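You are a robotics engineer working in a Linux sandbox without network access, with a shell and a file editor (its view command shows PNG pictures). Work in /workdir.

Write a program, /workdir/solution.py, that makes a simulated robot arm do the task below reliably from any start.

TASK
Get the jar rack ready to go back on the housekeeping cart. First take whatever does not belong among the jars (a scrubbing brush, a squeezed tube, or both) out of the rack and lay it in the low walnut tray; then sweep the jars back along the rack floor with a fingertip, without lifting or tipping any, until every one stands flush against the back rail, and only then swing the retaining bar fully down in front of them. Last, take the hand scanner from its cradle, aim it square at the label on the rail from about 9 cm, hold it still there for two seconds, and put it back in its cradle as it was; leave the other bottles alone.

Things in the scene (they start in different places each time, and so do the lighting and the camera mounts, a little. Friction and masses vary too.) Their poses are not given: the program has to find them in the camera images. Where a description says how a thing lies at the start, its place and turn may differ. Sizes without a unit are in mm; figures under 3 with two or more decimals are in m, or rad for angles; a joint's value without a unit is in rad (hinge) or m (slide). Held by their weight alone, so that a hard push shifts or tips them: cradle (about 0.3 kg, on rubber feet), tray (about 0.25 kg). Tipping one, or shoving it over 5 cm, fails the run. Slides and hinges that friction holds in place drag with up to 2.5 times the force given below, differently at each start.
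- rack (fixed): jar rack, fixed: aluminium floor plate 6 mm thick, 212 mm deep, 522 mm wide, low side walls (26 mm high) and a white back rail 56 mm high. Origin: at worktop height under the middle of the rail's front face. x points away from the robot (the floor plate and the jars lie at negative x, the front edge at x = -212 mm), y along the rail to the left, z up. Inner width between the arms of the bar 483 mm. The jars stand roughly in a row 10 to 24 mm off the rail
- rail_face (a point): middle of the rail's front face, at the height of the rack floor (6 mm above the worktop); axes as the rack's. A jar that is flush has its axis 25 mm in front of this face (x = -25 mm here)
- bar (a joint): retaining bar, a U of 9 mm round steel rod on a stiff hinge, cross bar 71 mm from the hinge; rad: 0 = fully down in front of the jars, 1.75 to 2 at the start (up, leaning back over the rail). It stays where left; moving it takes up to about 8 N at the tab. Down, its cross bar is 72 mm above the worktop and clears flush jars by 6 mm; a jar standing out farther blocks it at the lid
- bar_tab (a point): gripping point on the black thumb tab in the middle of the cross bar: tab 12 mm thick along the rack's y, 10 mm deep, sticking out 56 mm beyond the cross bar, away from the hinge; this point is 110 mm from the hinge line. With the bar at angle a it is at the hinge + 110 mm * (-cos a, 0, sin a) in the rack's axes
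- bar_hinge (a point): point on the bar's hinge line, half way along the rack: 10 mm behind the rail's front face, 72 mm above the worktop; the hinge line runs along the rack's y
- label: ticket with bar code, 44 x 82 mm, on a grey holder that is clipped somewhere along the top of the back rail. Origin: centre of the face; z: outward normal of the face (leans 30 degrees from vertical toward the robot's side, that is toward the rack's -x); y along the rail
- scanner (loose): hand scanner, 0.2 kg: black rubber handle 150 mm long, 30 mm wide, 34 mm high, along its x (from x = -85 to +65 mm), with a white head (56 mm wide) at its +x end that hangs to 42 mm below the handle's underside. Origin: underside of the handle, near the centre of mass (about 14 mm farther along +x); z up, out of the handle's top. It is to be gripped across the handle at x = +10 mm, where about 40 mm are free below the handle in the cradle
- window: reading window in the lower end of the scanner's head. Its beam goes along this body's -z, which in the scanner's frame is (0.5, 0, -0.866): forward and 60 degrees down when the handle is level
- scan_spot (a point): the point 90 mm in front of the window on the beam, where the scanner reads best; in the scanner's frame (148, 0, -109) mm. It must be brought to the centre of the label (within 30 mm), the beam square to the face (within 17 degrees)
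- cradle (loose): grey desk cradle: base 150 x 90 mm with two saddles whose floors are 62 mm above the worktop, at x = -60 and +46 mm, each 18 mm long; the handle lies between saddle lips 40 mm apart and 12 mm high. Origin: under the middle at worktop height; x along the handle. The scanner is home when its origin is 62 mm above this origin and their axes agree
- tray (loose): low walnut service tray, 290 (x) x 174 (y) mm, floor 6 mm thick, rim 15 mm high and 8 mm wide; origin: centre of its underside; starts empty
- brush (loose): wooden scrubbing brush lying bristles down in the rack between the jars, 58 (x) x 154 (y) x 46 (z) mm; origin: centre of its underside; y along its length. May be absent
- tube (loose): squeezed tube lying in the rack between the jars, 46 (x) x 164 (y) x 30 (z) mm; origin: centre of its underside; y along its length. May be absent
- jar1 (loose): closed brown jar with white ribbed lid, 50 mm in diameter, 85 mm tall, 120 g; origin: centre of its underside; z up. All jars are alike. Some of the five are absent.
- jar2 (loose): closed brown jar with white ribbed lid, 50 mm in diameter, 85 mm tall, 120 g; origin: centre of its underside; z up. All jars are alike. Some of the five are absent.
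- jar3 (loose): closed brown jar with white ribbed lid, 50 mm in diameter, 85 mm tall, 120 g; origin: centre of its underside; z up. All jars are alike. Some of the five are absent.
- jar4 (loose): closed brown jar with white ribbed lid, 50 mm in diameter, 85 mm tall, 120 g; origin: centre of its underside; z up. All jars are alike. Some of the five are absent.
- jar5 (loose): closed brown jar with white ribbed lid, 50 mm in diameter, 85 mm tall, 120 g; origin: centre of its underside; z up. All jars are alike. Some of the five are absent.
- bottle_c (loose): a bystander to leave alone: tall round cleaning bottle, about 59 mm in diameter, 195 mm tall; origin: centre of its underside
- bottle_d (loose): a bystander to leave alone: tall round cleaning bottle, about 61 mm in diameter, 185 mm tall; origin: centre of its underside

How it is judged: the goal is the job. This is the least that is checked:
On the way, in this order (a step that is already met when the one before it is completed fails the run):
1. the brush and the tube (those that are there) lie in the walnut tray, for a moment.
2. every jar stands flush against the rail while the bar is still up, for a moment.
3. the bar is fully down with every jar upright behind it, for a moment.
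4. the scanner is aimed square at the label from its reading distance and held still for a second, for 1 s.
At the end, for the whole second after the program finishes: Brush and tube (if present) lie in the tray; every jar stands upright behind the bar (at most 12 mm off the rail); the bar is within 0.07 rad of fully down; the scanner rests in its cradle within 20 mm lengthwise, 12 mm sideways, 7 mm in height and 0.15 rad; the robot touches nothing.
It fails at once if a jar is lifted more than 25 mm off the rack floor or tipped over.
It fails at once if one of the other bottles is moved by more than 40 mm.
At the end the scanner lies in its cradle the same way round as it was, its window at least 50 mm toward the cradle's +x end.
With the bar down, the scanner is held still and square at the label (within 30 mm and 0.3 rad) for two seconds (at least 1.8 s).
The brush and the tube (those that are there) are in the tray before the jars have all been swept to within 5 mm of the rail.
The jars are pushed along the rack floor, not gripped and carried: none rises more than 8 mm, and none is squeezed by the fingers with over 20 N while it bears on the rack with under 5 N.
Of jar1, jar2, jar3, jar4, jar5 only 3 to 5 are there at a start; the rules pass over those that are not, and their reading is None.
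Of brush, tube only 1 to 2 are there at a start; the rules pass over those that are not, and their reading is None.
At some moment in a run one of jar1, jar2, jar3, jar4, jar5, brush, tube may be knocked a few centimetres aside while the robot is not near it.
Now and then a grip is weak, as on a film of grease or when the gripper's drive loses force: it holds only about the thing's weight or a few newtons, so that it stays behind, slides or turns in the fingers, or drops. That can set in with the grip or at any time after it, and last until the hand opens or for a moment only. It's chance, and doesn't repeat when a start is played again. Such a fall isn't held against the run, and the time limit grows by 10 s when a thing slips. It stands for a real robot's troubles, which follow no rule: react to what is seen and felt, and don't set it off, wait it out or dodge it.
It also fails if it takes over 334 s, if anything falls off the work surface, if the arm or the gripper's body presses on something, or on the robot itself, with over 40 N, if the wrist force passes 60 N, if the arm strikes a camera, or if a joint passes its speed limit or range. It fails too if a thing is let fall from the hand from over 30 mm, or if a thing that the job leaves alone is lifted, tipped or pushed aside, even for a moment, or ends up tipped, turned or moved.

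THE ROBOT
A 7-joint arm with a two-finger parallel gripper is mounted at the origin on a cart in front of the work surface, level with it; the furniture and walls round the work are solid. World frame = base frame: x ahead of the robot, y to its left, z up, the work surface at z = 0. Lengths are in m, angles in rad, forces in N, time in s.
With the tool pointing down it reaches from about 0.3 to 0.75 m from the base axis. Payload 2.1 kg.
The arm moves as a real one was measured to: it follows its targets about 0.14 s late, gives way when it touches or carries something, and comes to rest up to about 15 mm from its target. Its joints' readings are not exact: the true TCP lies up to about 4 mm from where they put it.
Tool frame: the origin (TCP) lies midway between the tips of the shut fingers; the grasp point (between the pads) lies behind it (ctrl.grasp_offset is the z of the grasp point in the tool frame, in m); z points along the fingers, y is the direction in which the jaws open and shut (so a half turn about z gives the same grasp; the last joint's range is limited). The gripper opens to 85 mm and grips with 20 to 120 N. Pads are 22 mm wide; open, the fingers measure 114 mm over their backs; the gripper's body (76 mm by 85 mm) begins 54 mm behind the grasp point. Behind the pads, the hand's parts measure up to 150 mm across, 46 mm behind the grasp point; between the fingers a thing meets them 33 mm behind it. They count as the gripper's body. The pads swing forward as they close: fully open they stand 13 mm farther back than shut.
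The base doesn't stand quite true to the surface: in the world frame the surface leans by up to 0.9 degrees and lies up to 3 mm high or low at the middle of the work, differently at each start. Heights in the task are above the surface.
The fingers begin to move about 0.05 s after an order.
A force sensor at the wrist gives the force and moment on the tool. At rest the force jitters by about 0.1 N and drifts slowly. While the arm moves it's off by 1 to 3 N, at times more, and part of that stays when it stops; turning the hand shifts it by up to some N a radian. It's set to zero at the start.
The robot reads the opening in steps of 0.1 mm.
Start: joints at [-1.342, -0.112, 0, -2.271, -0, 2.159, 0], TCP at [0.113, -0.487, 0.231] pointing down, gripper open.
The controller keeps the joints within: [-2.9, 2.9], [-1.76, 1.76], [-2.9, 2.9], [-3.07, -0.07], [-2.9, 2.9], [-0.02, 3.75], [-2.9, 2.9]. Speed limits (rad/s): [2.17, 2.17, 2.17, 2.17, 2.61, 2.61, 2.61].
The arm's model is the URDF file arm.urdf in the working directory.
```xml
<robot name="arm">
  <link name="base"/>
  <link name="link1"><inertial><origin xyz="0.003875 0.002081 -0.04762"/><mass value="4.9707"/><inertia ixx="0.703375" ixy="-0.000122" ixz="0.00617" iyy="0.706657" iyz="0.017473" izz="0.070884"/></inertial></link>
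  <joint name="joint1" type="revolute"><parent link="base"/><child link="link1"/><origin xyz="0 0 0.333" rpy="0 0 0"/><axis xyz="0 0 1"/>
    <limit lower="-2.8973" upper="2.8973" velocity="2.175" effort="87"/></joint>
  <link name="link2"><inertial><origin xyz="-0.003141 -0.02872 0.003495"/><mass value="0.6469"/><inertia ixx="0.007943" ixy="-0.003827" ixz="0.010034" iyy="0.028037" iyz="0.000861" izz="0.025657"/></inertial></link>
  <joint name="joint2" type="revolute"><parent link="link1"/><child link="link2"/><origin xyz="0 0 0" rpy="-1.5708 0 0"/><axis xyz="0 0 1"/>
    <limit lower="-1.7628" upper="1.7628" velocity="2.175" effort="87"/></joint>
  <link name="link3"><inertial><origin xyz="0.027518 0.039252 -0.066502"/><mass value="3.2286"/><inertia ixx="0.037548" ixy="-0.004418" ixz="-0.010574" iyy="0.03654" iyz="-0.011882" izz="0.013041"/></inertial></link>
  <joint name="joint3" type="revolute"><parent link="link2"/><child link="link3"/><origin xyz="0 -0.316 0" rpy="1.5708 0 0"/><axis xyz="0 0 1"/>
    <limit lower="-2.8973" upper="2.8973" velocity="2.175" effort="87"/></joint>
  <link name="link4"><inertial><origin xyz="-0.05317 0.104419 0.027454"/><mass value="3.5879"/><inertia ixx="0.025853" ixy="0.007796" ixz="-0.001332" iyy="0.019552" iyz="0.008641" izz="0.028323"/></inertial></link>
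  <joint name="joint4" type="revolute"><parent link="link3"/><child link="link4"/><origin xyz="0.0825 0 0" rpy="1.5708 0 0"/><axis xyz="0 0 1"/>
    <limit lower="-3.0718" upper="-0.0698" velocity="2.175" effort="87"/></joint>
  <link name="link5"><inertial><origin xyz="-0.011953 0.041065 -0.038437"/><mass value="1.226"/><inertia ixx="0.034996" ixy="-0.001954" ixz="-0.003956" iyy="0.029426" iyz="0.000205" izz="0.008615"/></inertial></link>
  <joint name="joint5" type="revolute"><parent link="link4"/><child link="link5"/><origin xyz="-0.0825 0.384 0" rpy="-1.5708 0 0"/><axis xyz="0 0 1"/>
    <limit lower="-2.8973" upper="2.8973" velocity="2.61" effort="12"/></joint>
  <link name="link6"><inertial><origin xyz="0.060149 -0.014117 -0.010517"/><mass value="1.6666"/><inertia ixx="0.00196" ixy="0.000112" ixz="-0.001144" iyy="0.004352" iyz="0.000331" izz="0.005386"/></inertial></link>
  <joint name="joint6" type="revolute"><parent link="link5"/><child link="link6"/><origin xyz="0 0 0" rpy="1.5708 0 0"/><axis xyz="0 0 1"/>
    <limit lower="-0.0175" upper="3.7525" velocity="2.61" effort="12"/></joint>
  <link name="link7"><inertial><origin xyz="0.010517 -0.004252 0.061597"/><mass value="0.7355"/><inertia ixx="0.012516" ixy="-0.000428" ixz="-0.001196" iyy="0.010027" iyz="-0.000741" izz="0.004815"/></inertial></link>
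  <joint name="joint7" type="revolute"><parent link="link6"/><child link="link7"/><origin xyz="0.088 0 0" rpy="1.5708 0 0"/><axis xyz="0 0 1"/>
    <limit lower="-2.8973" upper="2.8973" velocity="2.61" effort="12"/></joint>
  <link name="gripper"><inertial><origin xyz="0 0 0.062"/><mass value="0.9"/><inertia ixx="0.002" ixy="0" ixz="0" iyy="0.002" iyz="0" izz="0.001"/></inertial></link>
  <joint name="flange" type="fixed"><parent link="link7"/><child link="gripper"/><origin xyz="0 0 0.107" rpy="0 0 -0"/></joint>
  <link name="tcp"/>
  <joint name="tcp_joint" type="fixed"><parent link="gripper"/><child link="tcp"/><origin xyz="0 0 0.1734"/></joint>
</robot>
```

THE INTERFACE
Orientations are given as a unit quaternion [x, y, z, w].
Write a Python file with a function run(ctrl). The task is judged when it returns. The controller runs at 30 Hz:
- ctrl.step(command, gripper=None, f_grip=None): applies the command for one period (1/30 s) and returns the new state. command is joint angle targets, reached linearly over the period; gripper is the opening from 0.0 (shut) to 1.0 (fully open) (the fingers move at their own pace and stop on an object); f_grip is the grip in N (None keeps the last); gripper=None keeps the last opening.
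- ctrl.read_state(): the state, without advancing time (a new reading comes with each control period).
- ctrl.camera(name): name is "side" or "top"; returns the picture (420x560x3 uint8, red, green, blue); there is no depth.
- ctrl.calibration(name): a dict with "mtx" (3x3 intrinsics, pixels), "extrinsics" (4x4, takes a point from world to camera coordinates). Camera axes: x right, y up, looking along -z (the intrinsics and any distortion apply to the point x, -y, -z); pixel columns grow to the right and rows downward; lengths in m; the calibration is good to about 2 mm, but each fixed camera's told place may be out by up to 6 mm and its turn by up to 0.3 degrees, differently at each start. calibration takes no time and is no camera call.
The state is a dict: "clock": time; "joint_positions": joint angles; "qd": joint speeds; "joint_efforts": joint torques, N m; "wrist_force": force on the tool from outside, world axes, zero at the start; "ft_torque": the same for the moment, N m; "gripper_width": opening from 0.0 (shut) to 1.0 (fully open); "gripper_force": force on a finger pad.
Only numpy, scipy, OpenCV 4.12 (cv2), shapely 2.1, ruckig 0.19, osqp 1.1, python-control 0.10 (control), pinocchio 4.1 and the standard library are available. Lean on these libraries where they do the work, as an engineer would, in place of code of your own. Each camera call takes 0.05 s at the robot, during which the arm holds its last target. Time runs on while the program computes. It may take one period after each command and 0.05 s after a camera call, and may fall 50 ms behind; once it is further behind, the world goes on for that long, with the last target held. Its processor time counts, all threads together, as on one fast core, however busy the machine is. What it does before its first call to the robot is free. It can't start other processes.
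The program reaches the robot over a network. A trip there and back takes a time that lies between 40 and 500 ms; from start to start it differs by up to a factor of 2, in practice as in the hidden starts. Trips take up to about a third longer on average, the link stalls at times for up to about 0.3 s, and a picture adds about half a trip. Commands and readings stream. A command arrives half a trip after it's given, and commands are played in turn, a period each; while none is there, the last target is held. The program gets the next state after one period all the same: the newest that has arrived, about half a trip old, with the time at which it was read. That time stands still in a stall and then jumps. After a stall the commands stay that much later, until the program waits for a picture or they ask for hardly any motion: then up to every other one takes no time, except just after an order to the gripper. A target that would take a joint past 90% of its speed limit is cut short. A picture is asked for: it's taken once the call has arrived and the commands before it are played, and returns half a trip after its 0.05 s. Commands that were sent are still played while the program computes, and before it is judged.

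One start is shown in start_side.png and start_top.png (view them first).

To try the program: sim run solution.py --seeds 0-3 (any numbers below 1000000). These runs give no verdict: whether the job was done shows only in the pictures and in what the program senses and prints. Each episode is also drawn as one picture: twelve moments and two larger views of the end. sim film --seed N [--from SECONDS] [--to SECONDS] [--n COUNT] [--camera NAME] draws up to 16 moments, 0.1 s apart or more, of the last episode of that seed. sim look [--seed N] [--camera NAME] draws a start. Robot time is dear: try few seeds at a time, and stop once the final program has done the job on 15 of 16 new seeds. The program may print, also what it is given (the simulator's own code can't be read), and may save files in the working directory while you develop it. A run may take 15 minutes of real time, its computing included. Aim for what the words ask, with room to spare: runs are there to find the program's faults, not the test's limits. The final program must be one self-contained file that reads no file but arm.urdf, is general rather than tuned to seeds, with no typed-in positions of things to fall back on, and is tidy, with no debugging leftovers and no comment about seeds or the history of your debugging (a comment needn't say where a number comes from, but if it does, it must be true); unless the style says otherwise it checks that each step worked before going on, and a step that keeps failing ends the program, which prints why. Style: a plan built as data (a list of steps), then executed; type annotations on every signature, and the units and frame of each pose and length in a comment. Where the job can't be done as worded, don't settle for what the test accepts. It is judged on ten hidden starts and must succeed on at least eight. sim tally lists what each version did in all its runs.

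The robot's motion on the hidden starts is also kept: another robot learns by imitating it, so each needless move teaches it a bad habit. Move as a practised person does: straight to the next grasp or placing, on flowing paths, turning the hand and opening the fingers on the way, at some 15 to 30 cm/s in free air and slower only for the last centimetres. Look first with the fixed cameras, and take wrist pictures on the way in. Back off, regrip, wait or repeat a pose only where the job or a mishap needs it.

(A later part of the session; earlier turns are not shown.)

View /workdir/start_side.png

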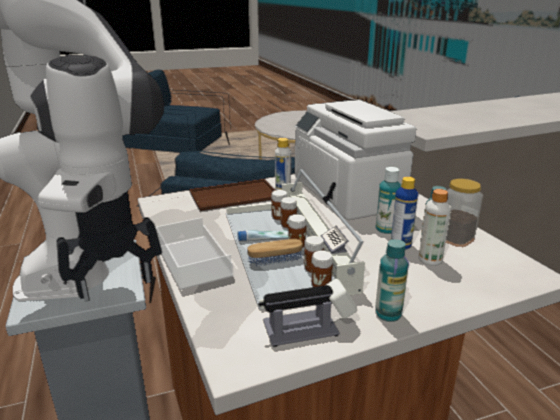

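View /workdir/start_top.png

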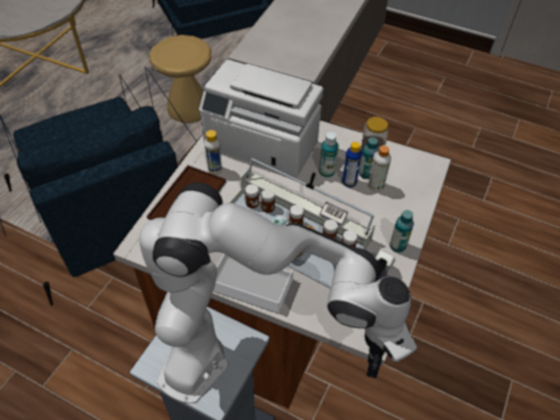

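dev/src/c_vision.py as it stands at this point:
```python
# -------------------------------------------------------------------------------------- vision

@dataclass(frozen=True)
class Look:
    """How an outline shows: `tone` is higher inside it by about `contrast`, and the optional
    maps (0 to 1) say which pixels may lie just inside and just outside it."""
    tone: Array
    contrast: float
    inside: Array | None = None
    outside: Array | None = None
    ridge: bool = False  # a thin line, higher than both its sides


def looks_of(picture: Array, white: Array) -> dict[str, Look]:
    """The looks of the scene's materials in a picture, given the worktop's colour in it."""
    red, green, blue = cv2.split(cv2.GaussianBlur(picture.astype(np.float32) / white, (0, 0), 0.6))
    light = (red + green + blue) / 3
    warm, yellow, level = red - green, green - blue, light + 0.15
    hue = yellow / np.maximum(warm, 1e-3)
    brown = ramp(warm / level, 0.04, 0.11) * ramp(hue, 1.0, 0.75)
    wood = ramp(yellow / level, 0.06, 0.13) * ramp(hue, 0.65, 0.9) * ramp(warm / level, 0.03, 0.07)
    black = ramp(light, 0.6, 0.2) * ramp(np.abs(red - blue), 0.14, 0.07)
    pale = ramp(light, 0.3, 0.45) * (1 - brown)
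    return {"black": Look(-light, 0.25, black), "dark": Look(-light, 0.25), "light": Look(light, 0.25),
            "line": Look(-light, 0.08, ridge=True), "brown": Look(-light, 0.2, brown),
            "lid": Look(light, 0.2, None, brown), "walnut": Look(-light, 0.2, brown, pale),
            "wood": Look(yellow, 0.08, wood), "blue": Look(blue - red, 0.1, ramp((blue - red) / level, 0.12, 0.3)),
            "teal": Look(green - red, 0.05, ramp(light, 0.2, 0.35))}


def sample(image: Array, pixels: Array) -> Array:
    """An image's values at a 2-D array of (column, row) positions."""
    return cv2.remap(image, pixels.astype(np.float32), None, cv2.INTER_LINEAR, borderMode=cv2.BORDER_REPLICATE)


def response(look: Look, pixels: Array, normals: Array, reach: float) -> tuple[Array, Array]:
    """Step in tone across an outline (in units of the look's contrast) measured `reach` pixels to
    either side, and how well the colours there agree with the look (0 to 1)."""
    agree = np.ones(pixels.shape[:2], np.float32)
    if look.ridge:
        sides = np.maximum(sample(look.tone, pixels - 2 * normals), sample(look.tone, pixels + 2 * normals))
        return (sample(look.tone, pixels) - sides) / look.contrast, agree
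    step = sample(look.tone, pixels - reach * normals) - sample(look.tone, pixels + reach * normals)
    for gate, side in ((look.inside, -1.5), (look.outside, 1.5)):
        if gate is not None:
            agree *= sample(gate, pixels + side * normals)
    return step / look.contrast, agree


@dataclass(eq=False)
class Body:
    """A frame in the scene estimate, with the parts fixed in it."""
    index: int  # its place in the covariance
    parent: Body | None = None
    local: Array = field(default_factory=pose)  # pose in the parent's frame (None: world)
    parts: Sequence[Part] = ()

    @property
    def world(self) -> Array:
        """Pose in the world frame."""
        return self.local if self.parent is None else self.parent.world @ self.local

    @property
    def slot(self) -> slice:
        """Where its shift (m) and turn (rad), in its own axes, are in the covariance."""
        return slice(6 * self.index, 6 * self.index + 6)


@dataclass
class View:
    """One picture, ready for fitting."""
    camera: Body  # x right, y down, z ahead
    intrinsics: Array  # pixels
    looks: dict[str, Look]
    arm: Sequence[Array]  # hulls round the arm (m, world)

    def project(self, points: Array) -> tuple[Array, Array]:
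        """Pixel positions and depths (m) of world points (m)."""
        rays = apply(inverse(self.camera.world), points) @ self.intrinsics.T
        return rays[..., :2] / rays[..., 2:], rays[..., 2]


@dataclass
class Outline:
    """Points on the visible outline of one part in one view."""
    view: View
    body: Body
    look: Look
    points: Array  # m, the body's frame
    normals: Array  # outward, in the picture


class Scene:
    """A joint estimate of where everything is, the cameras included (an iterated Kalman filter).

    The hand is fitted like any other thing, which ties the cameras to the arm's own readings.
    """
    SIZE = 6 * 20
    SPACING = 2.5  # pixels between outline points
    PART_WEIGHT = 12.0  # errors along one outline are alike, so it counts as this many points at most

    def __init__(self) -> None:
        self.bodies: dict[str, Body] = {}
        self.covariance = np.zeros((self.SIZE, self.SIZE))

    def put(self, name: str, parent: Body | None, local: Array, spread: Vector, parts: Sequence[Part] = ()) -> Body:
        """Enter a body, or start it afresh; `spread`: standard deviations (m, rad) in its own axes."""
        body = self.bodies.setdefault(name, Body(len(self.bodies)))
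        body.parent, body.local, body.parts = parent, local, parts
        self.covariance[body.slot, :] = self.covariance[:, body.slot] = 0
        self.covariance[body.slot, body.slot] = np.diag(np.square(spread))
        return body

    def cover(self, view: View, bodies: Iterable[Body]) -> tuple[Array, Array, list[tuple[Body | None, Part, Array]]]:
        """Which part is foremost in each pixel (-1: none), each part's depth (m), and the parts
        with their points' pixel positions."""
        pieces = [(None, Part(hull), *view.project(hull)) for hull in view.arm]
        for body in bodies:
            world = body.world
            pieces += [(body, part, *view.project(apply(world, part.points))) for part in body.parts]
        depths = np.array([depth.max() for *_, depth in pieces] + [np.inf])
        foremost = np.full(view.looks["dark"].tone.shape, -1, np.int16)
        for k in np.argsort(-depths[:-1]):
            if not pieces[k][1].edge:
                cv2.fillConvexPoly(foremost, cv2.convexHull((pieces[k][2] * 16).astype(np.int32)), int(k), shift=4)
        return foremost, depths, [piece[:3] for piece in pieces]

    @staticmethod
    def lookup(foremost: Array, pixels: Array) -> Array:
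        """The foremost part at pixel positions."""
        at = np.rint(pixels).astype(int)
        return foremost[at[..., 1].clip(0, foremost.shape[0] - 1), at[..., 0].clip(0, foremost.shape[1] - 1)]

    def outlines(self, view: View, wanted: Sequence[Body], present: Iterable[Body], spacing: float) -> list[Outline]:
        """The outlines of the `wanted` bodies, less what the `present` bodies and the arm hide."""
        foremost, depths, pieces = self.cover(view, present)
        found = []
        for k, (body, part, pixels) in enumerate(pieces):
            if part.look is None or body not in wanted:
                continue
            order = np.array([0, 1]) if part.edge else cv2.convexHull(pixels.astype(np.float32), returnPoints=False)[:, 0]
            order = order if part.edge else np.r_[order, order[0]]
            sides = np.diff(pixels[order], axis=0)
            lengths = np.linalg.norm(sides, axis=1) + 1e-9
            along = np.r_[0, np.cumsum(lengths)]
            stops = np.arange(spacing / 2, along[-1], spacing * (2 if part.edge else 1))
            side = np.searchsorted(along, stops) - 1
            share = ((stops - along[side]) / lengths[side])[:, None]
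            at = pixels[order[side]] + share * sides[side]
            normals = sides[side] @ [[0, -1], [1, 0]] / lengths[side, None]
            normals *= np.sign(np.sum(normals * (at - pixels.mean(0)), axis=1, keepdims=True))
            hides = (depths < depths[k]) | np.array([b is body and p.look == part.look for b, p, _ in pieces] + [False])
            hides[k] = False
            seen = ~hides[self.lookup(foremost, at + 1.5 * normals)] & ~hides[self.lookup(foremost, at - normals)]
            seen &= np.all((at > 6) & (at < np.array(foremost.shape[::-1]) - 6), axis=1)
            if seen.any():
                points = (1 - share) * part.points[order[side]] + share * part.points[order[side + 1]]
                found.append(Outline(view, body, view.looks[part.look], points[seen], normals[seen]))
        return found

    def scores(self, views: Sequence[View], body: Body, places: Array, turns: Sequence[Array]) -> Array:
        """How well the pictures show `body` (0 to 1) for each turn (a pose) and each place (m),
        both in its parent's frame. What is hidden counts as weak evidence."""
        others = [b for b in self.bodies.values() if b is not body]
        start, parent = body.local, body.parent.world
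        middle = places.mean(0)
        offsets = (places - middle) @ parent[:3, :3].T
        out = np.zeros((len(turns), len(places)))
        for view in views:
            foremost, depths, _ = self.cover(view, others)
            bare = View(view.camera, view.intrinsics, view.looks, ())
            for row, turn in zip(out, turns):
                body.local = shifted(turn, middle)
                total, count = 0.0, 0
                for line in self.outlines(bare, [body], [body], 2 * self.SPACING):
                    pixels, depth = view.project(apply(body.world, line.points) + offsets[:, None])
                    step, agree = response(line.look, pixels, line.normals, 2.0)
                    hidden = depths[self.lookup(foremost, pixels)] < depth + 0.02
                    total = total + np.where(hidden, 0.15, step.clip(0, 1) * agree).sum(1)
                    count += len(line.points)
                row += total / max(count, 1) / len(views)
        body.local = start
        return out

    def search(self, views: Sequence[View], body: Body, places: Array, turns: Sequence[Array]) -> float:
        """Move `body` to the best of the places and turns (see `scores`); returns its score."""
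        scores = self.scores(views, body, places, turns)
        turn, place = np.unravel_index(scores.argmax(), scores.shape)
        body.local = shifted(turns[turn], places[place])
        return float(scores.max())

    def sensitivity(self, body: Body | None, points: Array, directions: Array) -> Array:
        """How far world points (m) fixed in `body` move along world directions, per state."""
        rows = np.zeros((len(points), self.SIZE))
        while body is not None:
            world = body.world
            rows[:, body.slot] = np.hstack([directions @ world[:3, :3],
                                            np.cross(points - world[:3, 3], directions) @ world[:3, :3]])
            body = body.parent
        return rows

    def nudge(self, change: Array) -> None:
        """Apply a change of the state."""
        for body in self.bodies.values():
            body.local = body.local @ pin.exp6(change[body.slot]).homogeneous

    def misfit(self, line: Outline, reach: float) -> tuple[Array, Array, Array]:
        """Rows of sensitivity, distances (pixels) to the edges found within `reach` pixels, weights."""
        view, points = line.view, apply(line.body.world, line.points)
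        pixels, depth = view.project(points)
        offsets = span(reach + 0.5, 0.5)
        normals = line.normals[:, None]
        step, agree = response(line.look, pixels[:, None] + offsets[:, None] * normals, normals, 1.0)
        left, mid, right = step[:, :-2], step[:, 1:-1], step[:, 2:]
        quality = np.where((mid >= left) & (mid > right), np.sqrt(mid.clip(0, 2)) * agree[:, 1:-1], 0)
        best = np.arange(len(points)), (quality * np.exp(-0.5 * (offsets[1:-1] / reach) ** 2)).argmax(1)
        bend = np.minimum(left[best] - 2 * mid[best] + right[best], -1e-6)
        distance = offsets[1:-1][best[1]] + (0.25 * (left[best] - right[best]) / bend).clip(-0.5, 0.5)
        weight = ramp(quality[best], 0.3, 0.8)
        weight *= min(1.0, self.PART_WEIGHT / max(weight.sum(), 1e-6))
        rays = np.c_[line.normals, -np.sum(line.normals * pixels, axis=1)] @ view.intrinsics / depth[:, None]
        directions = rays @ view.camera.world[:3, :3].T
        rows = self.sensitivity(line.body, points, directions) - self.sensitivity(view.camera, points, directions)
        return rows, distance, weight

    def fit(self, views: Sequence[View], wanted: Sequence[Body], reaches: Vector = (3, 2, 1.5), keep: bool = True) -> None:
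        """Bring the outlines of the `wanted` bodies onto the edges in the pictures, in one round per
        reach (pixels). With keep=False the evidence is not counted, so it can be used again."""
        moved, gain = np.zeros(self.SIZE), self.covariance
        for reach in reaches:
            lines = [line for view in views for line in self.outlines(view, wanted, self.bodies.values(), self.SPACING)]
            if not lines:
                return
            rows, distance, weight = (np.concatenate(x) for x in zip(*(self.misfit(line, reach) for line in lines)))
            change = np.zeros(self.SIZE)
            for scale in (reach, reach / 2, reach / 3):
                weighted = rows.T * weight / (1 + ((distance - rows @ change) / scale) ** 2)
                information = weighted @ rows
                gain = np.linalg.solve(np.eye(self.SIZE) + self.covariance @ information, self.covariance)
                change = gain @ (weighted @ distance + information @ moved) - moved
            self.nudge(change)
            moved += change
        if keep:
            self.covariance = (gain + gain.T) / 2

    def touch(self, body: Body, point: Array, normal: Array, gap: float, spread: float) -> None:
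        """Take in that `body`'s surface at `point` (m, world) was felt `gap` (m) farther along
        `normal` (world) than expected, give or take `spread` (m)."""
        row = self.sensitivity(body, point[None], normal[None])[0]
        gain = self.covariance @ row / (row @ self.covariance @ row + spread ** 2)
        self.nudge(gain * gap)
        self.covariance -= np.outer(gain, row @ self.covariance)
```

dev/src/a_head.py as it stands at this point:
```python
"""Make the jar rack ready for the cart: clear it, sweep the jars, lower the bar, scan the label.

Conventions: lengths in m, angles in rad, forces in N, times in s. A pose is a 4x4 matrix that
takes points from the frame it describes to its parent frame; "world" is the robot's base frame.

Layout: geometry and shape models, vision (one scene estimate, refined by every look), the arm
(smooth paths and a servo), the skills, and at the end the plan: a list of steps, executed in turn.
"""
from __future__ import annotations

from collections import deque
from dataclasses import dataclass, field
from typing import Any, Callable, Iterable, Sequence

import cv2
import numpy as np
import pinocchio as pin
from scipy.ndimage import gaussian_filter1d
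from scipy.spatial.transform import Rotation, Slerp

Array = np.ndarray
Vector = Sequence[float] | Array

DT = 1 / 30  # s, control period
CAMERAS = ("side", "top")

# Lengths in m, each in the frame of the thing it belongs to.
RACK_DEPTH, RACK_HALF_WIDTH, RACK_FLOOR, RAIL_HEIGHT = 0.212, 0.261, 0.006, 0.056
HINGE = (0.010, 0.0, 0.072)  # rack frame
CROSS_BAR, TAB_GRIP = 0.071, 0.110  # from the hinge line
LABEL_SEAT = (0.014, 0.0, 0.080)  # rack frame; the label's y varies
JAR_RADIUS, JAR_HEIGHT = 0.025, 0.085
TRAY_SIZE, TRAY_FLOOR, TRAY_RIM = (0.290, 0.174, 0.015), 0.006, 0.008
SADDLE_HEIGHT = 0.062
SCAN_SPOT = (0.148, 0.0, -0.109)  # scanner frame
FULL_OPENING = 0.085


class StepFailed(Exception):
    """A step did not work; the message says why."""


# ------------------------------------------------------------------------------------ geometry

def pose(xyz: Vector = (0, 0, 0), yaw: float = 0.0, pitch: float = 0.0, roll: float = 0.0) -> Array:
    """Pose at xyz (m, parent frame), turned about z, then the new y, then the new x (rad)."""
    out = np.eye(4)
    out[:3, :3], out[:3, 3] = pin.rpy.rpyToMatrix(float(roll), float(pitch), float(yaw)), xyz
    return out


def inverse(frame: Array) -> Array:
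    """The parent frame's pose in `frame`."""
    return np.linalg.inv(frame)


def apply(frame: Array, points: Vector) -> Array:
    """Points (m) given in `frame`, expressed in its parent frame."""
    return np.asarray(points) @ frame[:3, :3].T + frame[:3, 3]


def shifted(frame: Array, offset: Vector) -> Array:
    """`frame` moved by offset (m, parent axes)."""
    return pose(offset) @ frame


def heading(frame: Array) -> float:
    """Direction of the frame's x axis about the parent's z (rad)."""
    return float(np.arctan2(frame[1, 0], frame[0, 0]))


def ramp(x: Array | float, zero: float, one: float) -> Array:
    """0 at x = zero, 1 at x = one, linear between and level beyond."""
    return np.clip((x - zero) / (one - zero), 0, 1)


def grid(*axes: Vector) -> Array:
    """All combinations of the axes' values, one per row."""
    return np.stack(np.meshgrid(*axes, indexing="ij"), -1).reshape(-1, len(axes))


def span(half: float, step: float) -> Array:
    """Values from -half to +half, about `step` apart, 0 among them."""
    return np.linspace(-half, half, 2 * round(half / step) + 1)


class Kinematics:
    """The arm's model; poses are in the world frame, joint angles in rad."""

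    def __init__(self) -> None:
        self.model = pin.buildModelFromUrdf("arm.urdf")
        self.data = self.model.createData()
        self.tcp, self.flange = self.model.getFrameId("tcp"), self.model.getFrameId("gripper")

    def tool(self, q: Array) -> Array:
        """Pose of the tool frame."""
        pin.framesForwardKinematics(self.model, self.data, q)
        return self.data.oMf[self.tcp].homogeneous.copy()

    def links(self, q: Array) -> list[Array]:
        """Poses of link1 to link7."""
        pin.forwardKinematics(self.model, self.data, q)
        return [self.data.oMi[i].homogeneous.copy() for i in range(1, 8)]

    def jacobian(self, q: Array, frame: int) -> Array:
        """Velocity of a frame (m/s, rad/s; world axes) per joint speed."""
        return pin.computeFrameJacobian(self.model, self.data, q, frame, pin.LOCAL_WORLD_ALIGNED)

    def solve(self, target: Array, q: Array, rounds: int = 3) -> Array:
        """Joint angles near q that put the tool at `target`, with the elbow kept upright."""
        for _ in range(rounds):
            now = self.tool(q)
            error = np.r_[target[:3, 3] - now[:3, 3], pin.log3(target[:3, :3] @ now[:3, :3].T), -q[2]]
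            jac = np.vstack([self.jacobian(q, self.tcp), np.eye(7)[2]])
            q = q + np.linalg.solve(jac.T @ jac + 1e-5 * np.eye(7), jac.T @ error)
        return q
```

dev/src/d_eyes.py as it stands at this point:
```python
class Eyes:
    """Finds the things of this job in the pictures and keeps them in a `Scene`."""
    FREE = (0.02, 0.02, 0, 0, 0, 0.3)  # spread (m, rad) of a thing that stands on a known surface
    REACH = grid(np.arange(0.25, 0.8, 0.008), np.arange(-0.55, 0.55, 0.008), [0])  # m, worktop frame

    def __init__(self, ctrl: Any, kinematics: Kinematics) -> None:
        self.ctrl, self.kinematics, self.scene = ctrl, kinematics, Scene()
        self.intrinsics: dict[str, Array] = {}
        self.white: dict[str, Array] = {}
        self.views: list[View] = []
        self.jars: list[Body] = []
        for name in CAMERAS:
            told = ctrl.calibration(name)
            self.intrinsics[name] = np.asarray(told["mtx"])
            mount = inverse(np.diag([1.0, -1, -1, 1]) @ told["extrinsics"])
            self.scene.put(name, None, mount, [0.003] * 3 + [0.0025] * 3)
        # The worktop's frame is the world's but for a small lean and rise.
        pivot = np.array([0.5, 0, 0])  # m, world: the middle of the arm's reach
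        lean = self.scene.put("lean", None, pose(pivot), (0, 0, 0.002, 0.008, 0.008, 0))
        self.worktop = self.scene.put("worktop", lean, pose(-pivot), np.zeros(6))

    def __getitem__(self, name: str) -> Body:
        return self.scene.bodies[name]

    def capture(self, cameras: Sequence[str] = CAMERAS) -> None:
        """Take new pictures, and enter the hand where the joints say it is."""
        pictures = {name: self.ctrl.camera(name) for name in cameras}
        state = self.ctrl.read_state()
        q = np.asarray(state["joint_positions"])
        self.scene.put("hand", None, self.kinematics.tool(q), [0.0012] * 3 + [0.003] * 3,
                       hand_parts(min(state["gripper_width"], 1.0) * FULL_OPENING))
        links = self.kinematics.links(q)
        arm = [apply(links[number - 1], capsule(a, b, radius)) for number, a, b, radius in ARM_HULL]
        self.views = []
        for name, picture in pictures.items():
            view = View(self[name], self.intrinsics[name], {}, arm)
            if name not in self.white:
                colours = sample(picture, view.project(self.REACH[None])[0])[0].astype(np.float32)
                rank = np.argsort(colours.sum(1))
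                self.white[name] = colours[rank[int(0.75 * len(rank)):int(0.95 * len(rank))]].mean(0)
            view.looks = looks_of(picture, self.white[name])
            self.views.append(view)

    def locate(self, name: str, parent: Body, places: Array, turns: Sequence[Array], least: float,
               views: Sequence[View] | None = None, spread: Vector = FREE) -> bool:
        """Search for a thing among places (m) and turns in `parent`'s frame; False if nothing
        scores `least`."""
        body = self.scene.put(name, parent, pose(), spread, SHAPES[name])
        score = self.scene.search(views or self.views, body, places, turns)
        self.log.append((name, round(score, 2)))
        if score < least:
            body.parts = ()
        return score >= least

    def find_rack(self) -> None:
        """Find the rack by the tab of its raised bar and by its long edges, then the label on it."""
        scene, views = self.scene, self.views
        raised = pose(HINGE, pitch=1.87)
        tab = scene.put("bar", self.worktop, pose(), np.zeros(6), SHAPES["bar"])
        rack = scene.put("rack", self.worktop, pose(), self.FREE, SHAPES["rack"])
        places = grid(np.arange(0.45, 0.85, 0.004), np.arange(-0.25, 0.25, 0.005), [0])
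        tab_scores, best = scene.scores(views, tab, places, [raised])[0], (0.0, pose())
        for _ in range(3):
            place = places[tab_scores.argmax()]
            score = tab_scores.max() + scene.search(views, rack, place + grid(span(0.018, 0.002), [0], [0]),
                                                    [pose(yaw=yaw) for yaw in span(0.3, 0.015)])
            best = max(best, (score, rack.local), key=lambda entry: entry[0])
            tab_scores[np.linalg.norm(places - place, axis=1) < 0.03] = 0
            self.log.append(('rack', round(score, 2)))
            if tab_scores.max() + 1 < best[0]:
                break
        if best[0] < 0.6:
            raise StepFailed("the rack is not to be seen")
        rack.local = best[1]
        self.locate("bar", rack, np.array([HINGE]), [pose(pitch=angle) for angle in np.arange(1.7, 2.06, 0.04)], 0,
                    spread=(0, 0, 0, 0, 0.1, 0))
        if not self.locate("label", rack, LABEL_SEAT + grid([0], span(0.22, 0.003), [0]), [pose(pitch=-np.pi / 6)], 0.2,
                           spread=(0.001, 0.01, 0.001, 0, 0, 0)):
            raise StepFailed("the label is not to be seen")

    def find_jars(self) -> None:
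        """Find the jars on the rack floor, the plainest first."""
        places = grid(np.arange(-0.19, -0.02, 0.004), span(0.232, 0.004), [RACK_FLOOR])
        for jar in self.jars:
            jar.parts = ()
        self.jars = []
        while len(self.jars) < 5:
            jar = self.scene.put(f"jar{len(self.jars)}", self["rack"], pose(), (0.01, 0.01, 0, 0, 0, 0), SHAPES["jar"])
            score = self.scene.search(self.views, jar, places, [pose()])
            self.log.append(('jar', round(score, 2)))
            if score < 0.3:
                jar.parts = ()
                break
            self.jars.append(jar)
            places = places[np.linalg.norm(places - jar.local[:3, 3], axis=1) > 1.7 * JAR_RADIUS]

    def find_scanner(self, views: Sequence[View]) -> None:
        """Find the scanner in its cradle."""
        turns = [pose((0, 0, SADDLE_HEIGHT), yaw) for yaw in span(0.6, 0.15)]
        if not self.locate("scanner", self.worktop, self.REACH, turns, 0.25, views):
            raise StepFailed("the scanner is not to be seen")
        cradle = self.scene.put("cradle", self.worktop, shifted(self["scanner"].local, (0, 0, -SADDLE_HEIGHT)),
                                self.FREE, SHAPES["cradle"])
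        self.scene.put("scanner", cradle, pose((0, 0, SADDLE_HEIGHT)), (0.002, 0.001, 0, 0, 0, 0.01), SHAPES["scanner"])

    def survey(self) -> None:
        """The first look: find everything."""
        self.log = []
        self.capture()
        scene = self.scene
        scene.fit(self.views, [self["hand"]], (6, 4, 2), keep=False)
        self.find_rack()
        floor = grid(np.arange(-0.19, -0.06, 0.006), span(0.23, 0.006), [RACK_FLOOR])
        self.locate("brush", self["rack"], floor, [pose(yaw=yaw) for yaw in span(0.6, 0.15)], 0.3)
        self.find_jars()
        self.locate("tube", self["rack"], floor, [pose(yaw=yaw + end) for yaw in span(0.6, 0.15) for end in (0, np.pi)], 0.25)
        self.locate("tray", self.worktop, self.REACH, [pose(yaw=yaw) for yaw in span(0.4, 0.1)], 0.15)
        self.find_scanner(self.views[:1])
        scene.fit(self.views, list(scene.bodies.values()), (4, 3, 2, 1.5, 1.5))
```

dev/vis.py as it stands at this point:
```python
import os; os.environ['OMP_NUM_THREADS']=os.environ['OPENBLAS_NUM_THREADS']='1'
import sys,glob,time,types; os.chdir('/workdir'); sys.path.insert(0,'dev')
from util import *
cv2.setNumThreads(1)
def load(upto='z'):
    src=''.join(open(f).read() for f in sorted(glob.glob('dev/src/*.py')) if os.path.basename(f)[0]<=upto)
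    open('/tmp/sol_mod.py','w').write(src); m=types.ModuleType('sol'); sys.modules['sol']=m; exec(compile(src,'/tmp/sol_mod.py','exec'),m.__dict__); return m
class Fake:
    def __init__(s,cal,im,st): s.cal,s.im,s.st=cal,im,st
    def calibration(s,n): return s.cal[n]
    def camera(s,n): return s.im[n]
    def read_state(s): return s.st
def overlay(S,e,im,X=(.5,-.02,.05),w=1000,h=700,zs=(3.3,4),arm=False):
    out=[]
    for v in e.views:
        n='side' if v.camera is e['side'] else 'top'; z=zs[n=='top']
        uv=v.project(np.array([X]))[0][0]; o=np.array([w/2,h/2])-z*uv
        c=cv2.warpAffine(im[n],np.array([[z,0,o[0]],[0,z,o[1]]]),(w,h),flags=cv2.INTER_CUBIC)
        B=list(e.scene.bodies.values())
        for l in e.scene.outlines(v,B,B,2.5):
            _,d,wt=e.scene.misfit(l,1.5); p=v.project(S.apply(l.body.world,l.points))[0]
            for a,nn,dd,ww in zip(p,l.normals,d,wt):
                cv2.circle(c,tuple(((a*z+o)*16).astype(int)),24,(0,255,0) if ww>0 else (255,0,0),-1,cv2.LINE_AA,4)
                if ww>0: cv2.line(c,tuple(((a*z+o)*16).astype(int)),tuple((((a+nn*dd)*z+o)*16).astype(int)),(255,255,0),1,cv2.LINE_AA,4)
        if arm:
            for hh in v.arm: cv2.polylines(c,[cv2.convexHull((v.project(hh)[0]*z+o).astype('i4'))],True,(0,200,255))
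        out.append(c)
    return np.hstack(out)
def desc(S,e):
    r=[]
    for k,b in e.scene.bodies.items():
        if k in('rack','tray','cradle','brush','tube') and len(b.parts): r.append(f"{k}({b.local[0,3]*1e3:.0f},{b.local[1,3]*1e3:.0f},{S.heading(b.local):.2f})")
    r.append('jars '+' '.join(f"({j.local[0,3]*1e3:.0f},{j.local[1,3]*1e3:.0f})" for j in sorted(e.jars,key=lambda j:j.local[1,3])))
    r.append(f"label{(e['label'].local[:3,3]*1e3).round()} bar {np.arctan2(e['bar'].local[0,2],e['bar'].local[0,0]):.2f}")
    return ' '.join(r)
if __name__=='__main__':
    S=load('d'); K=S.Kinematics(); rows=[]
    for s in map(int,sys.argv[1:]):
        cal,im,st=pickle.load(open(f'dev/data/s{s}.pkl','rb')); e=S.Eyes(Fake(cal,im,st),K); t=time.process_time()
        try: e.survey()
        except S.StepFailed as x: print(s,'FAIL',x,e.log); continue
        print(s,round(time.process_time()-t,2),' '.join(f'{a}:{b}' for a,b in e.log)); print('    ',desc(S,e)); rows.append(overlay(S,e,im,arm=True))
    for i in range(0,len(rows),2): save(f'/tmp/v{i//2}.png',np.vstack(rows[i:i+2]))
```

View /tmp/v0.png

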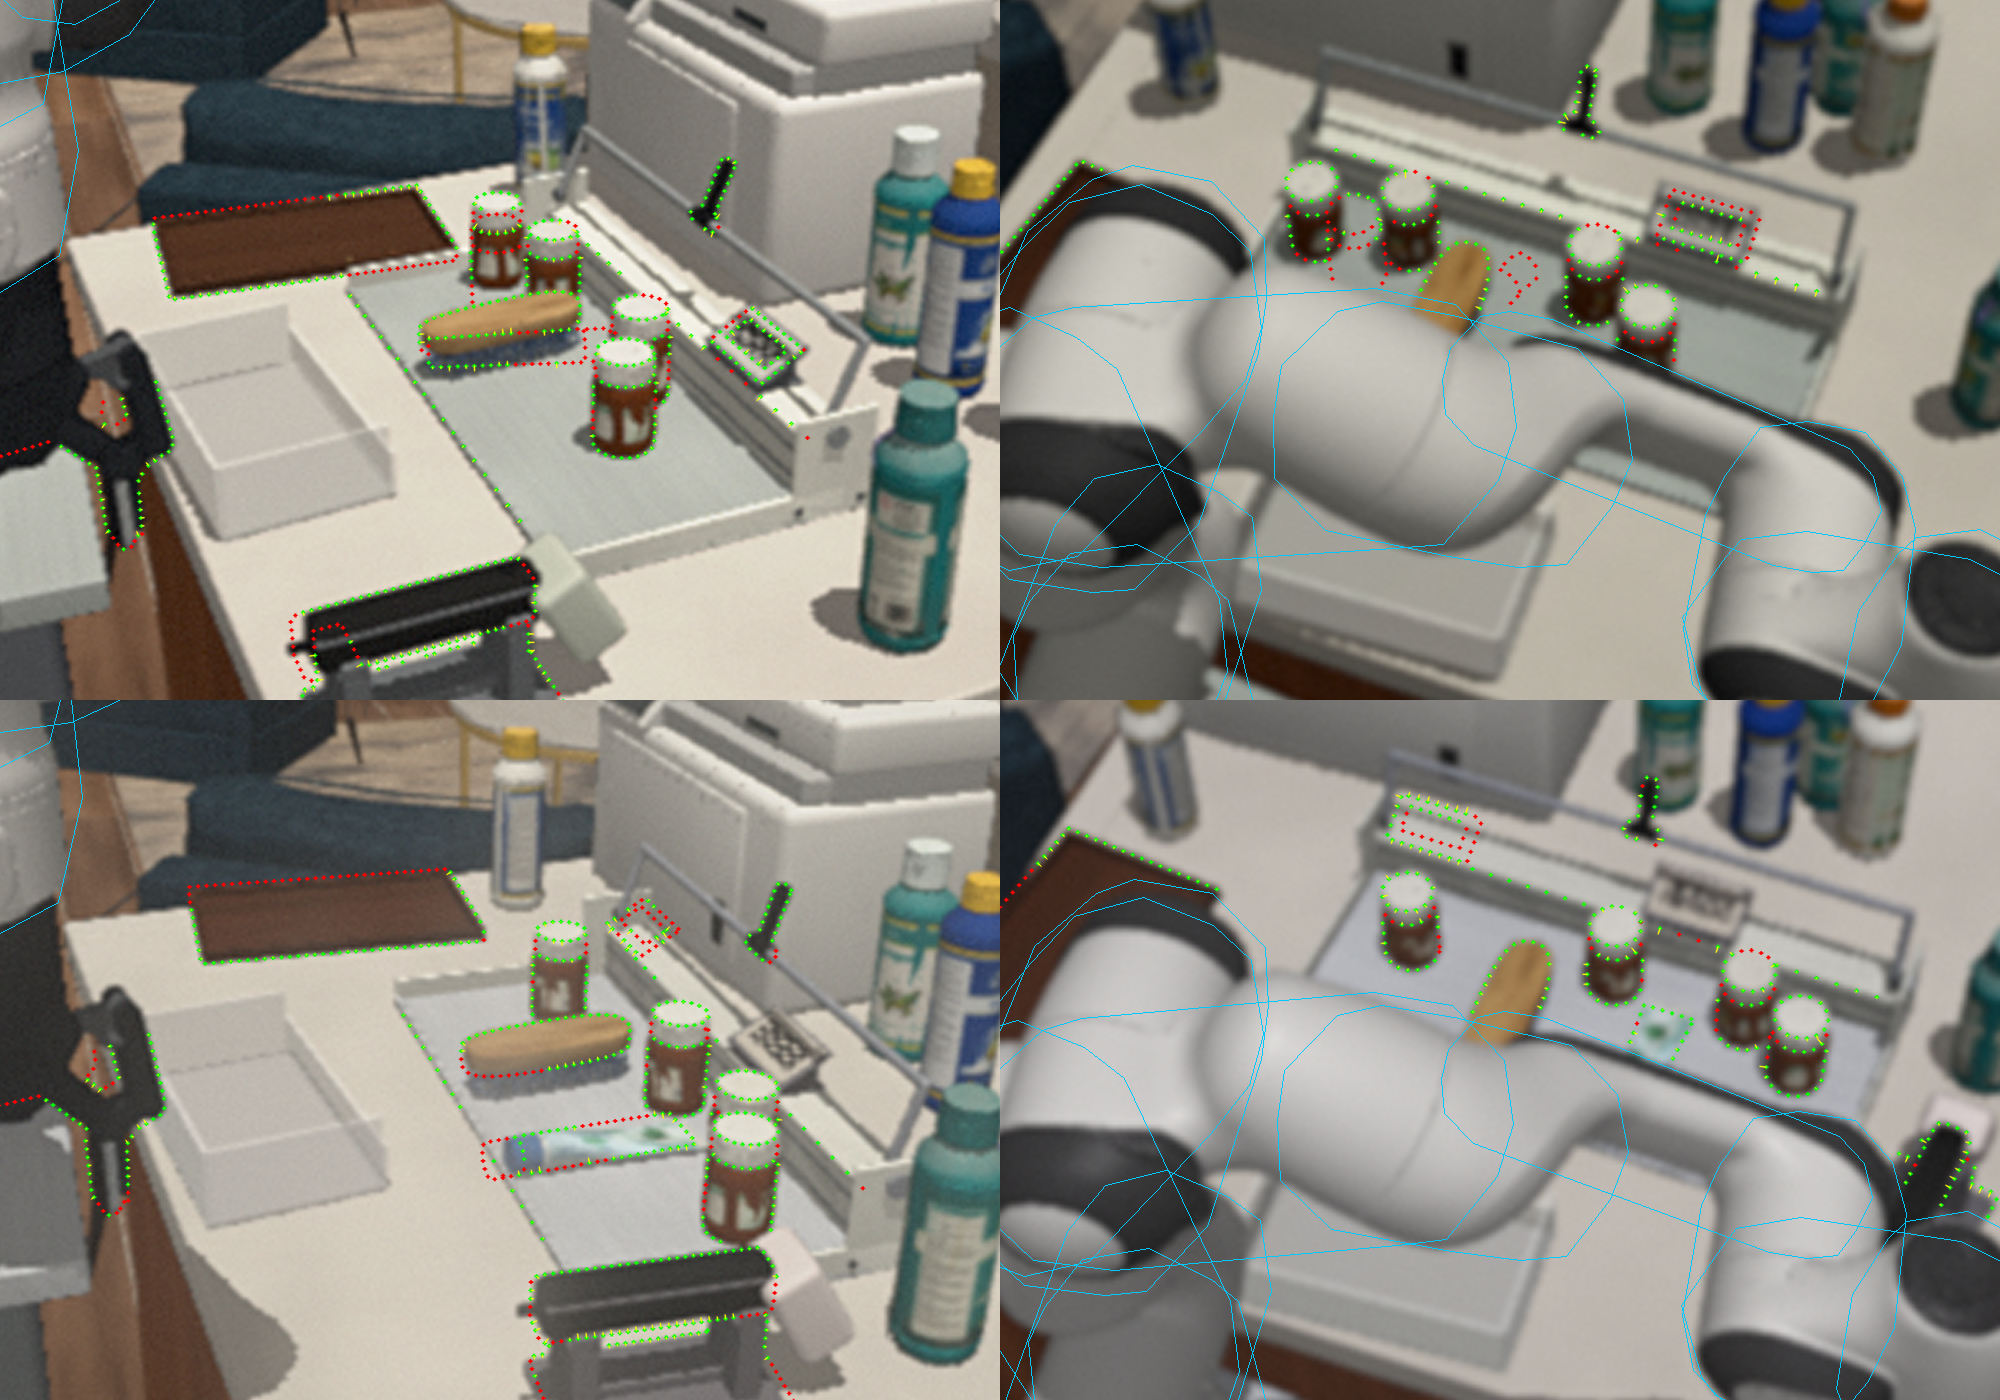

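```bash
cd /workdir/dev; python - <<'E'
import re
p='src/c_vision.py'; s=open(p).read()
a=s.index("    def scores("); b=s.index("    def search(")
s=s[:a]+'''    def scores(self, views: Sequence[View], body: Body, places: Array, turns: Sequence[Array], reach: float = 2.0) -> Array:
        """How well the pictures show `body` (0 to 1) for each turn (a pose) and each place (m),
        both in its parent's frame. Every look on it must show; what is hidden is weak evidence."""
        others = [b for b in self.bodies.values() if b is not body]
        covers = [self.cover(view, others)[:2] for view in views]
        start, middle = body.local, places.mean(0)
        offsets = (places - middle) @ body.parent.world[:3, :3].T
        out = []
        for turn in turns:
            body.local = shifted(turn, middle)
            evidence: dict[str, list[Array]] = {}
            for view, (foremost, depths) in zip(views, covers):
                for line in self.outlines(replace(view, arm=()), [body], [body], 1.5 * self.SPACING):
                    pixels, depth = view.project(apply(body.world, line.points) + offsets[:, None])
                    step, agree = response(view.looks[line.look], pixels, line.normals, reach)
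                    hidden = depths[self.lookup(foremost, pixels)] < depth + 0.02
                    evidence.setdefault(line.look, []).append(np.where(hidden, 0.15, step.clip(0, 1) * agree))
            out.append(np.exp(np.mean([np.log(np.hstack(e).mean(1) + 0.02) for e in evidence.values()], axis=0)))
        body.local = start
        return np.array(out)

'''+s[b:]
s=s.replace('''        body.local = shifted(turns[turn], places[place])
        return float(scores.max())''','''        body.local = shifted(turns[turn], places[place])
        return float(scores.max())''')
s=s.replace("    look: Look\n    points","    look: str\n    points").replace("view.looks[part.look], points","part.look, points").replace("response(line.look, pixels[:, None]","response(view.looks[line.look], pixels[:, None]")
s=s.replace('Look(blue - red, 0.1, ramp((blue - red) / level, 0.12, 0.3))','Look(np.maximum(blue - red, 0), 0.1, ramp((blue - red) / level, 0.1, 0.25))').replace('Look(green - red, 0.05,','Look(np.maximum(green - red, 0), 0.05,')
s=s.replace("ramp(yellow / level, 0.06, 0.13) * ramp(hue, 0.65, 0.9) * ramp(warm / level, 0.03, 0.07)","ramp(yellow / level, 0.04, 0.1) * ramp(hue, 0.55, 0.8) * ramp(warm / level, 0.02, 0.06)")
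open(p,'w').write(s)
p='src/a_head.py'; s=open(p).read(); s=s.replace("dataclass, field","dataclass, field, replace"); open(p,'w').write(s)
p='src/d_eyes.py'; s=open(p).read()
s=s.replace('''        self.log.append((name, round(score, 2)))
''','''        if len(places) > 1000:
            score = self.scene.search(views or self.views, body, grid(span(0.008, 0.002), span(0.008, 0.002), [0]),
                                      [pose(body.local[:3, 3], yaw) @ pose(-body.local[:3, 3]) @ body.local for yaw in span(0.08, 0.04)])
        self.log.append((name, round(score, 2)))
''')
open(p,'w').write(s)
E
cat > lab.py <<'E'
from vis import *
S=load('d'); K=S.Kinematics(); rows=[]
for s in range(8):
    cal,im,st=pickle.load(open(f'dev/data/s{s}.pkl','rb')); e=S.Eyes(Fake(cal,im,st),K); e.survey()
    T=e['rack'].world@S.pose(S.LABEL_SEAT,pitch=-np.pi/6); g=S.grid(np.arange(.05,-.05,-.0005),np.arange(.24,-.24,-.0005),[0]); r=[]
    for v,n in zip(e.views,S.CAMERAS):
        uv=v.project(S.apply(T,g))[0].reshape(200,-1,2).astype('f4'); o=cv2.remap(im[n],uv,None,cv2.INTER_CUBIC); o[100,::4]=o[56,::4]=o[144,::4]=(255,0,0); r.append(o)
    rows.append(np.hstack(r))
save('/tmp/a.png',np.vstack(rows))
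E
python lab.py
```

View /tmp/a.png

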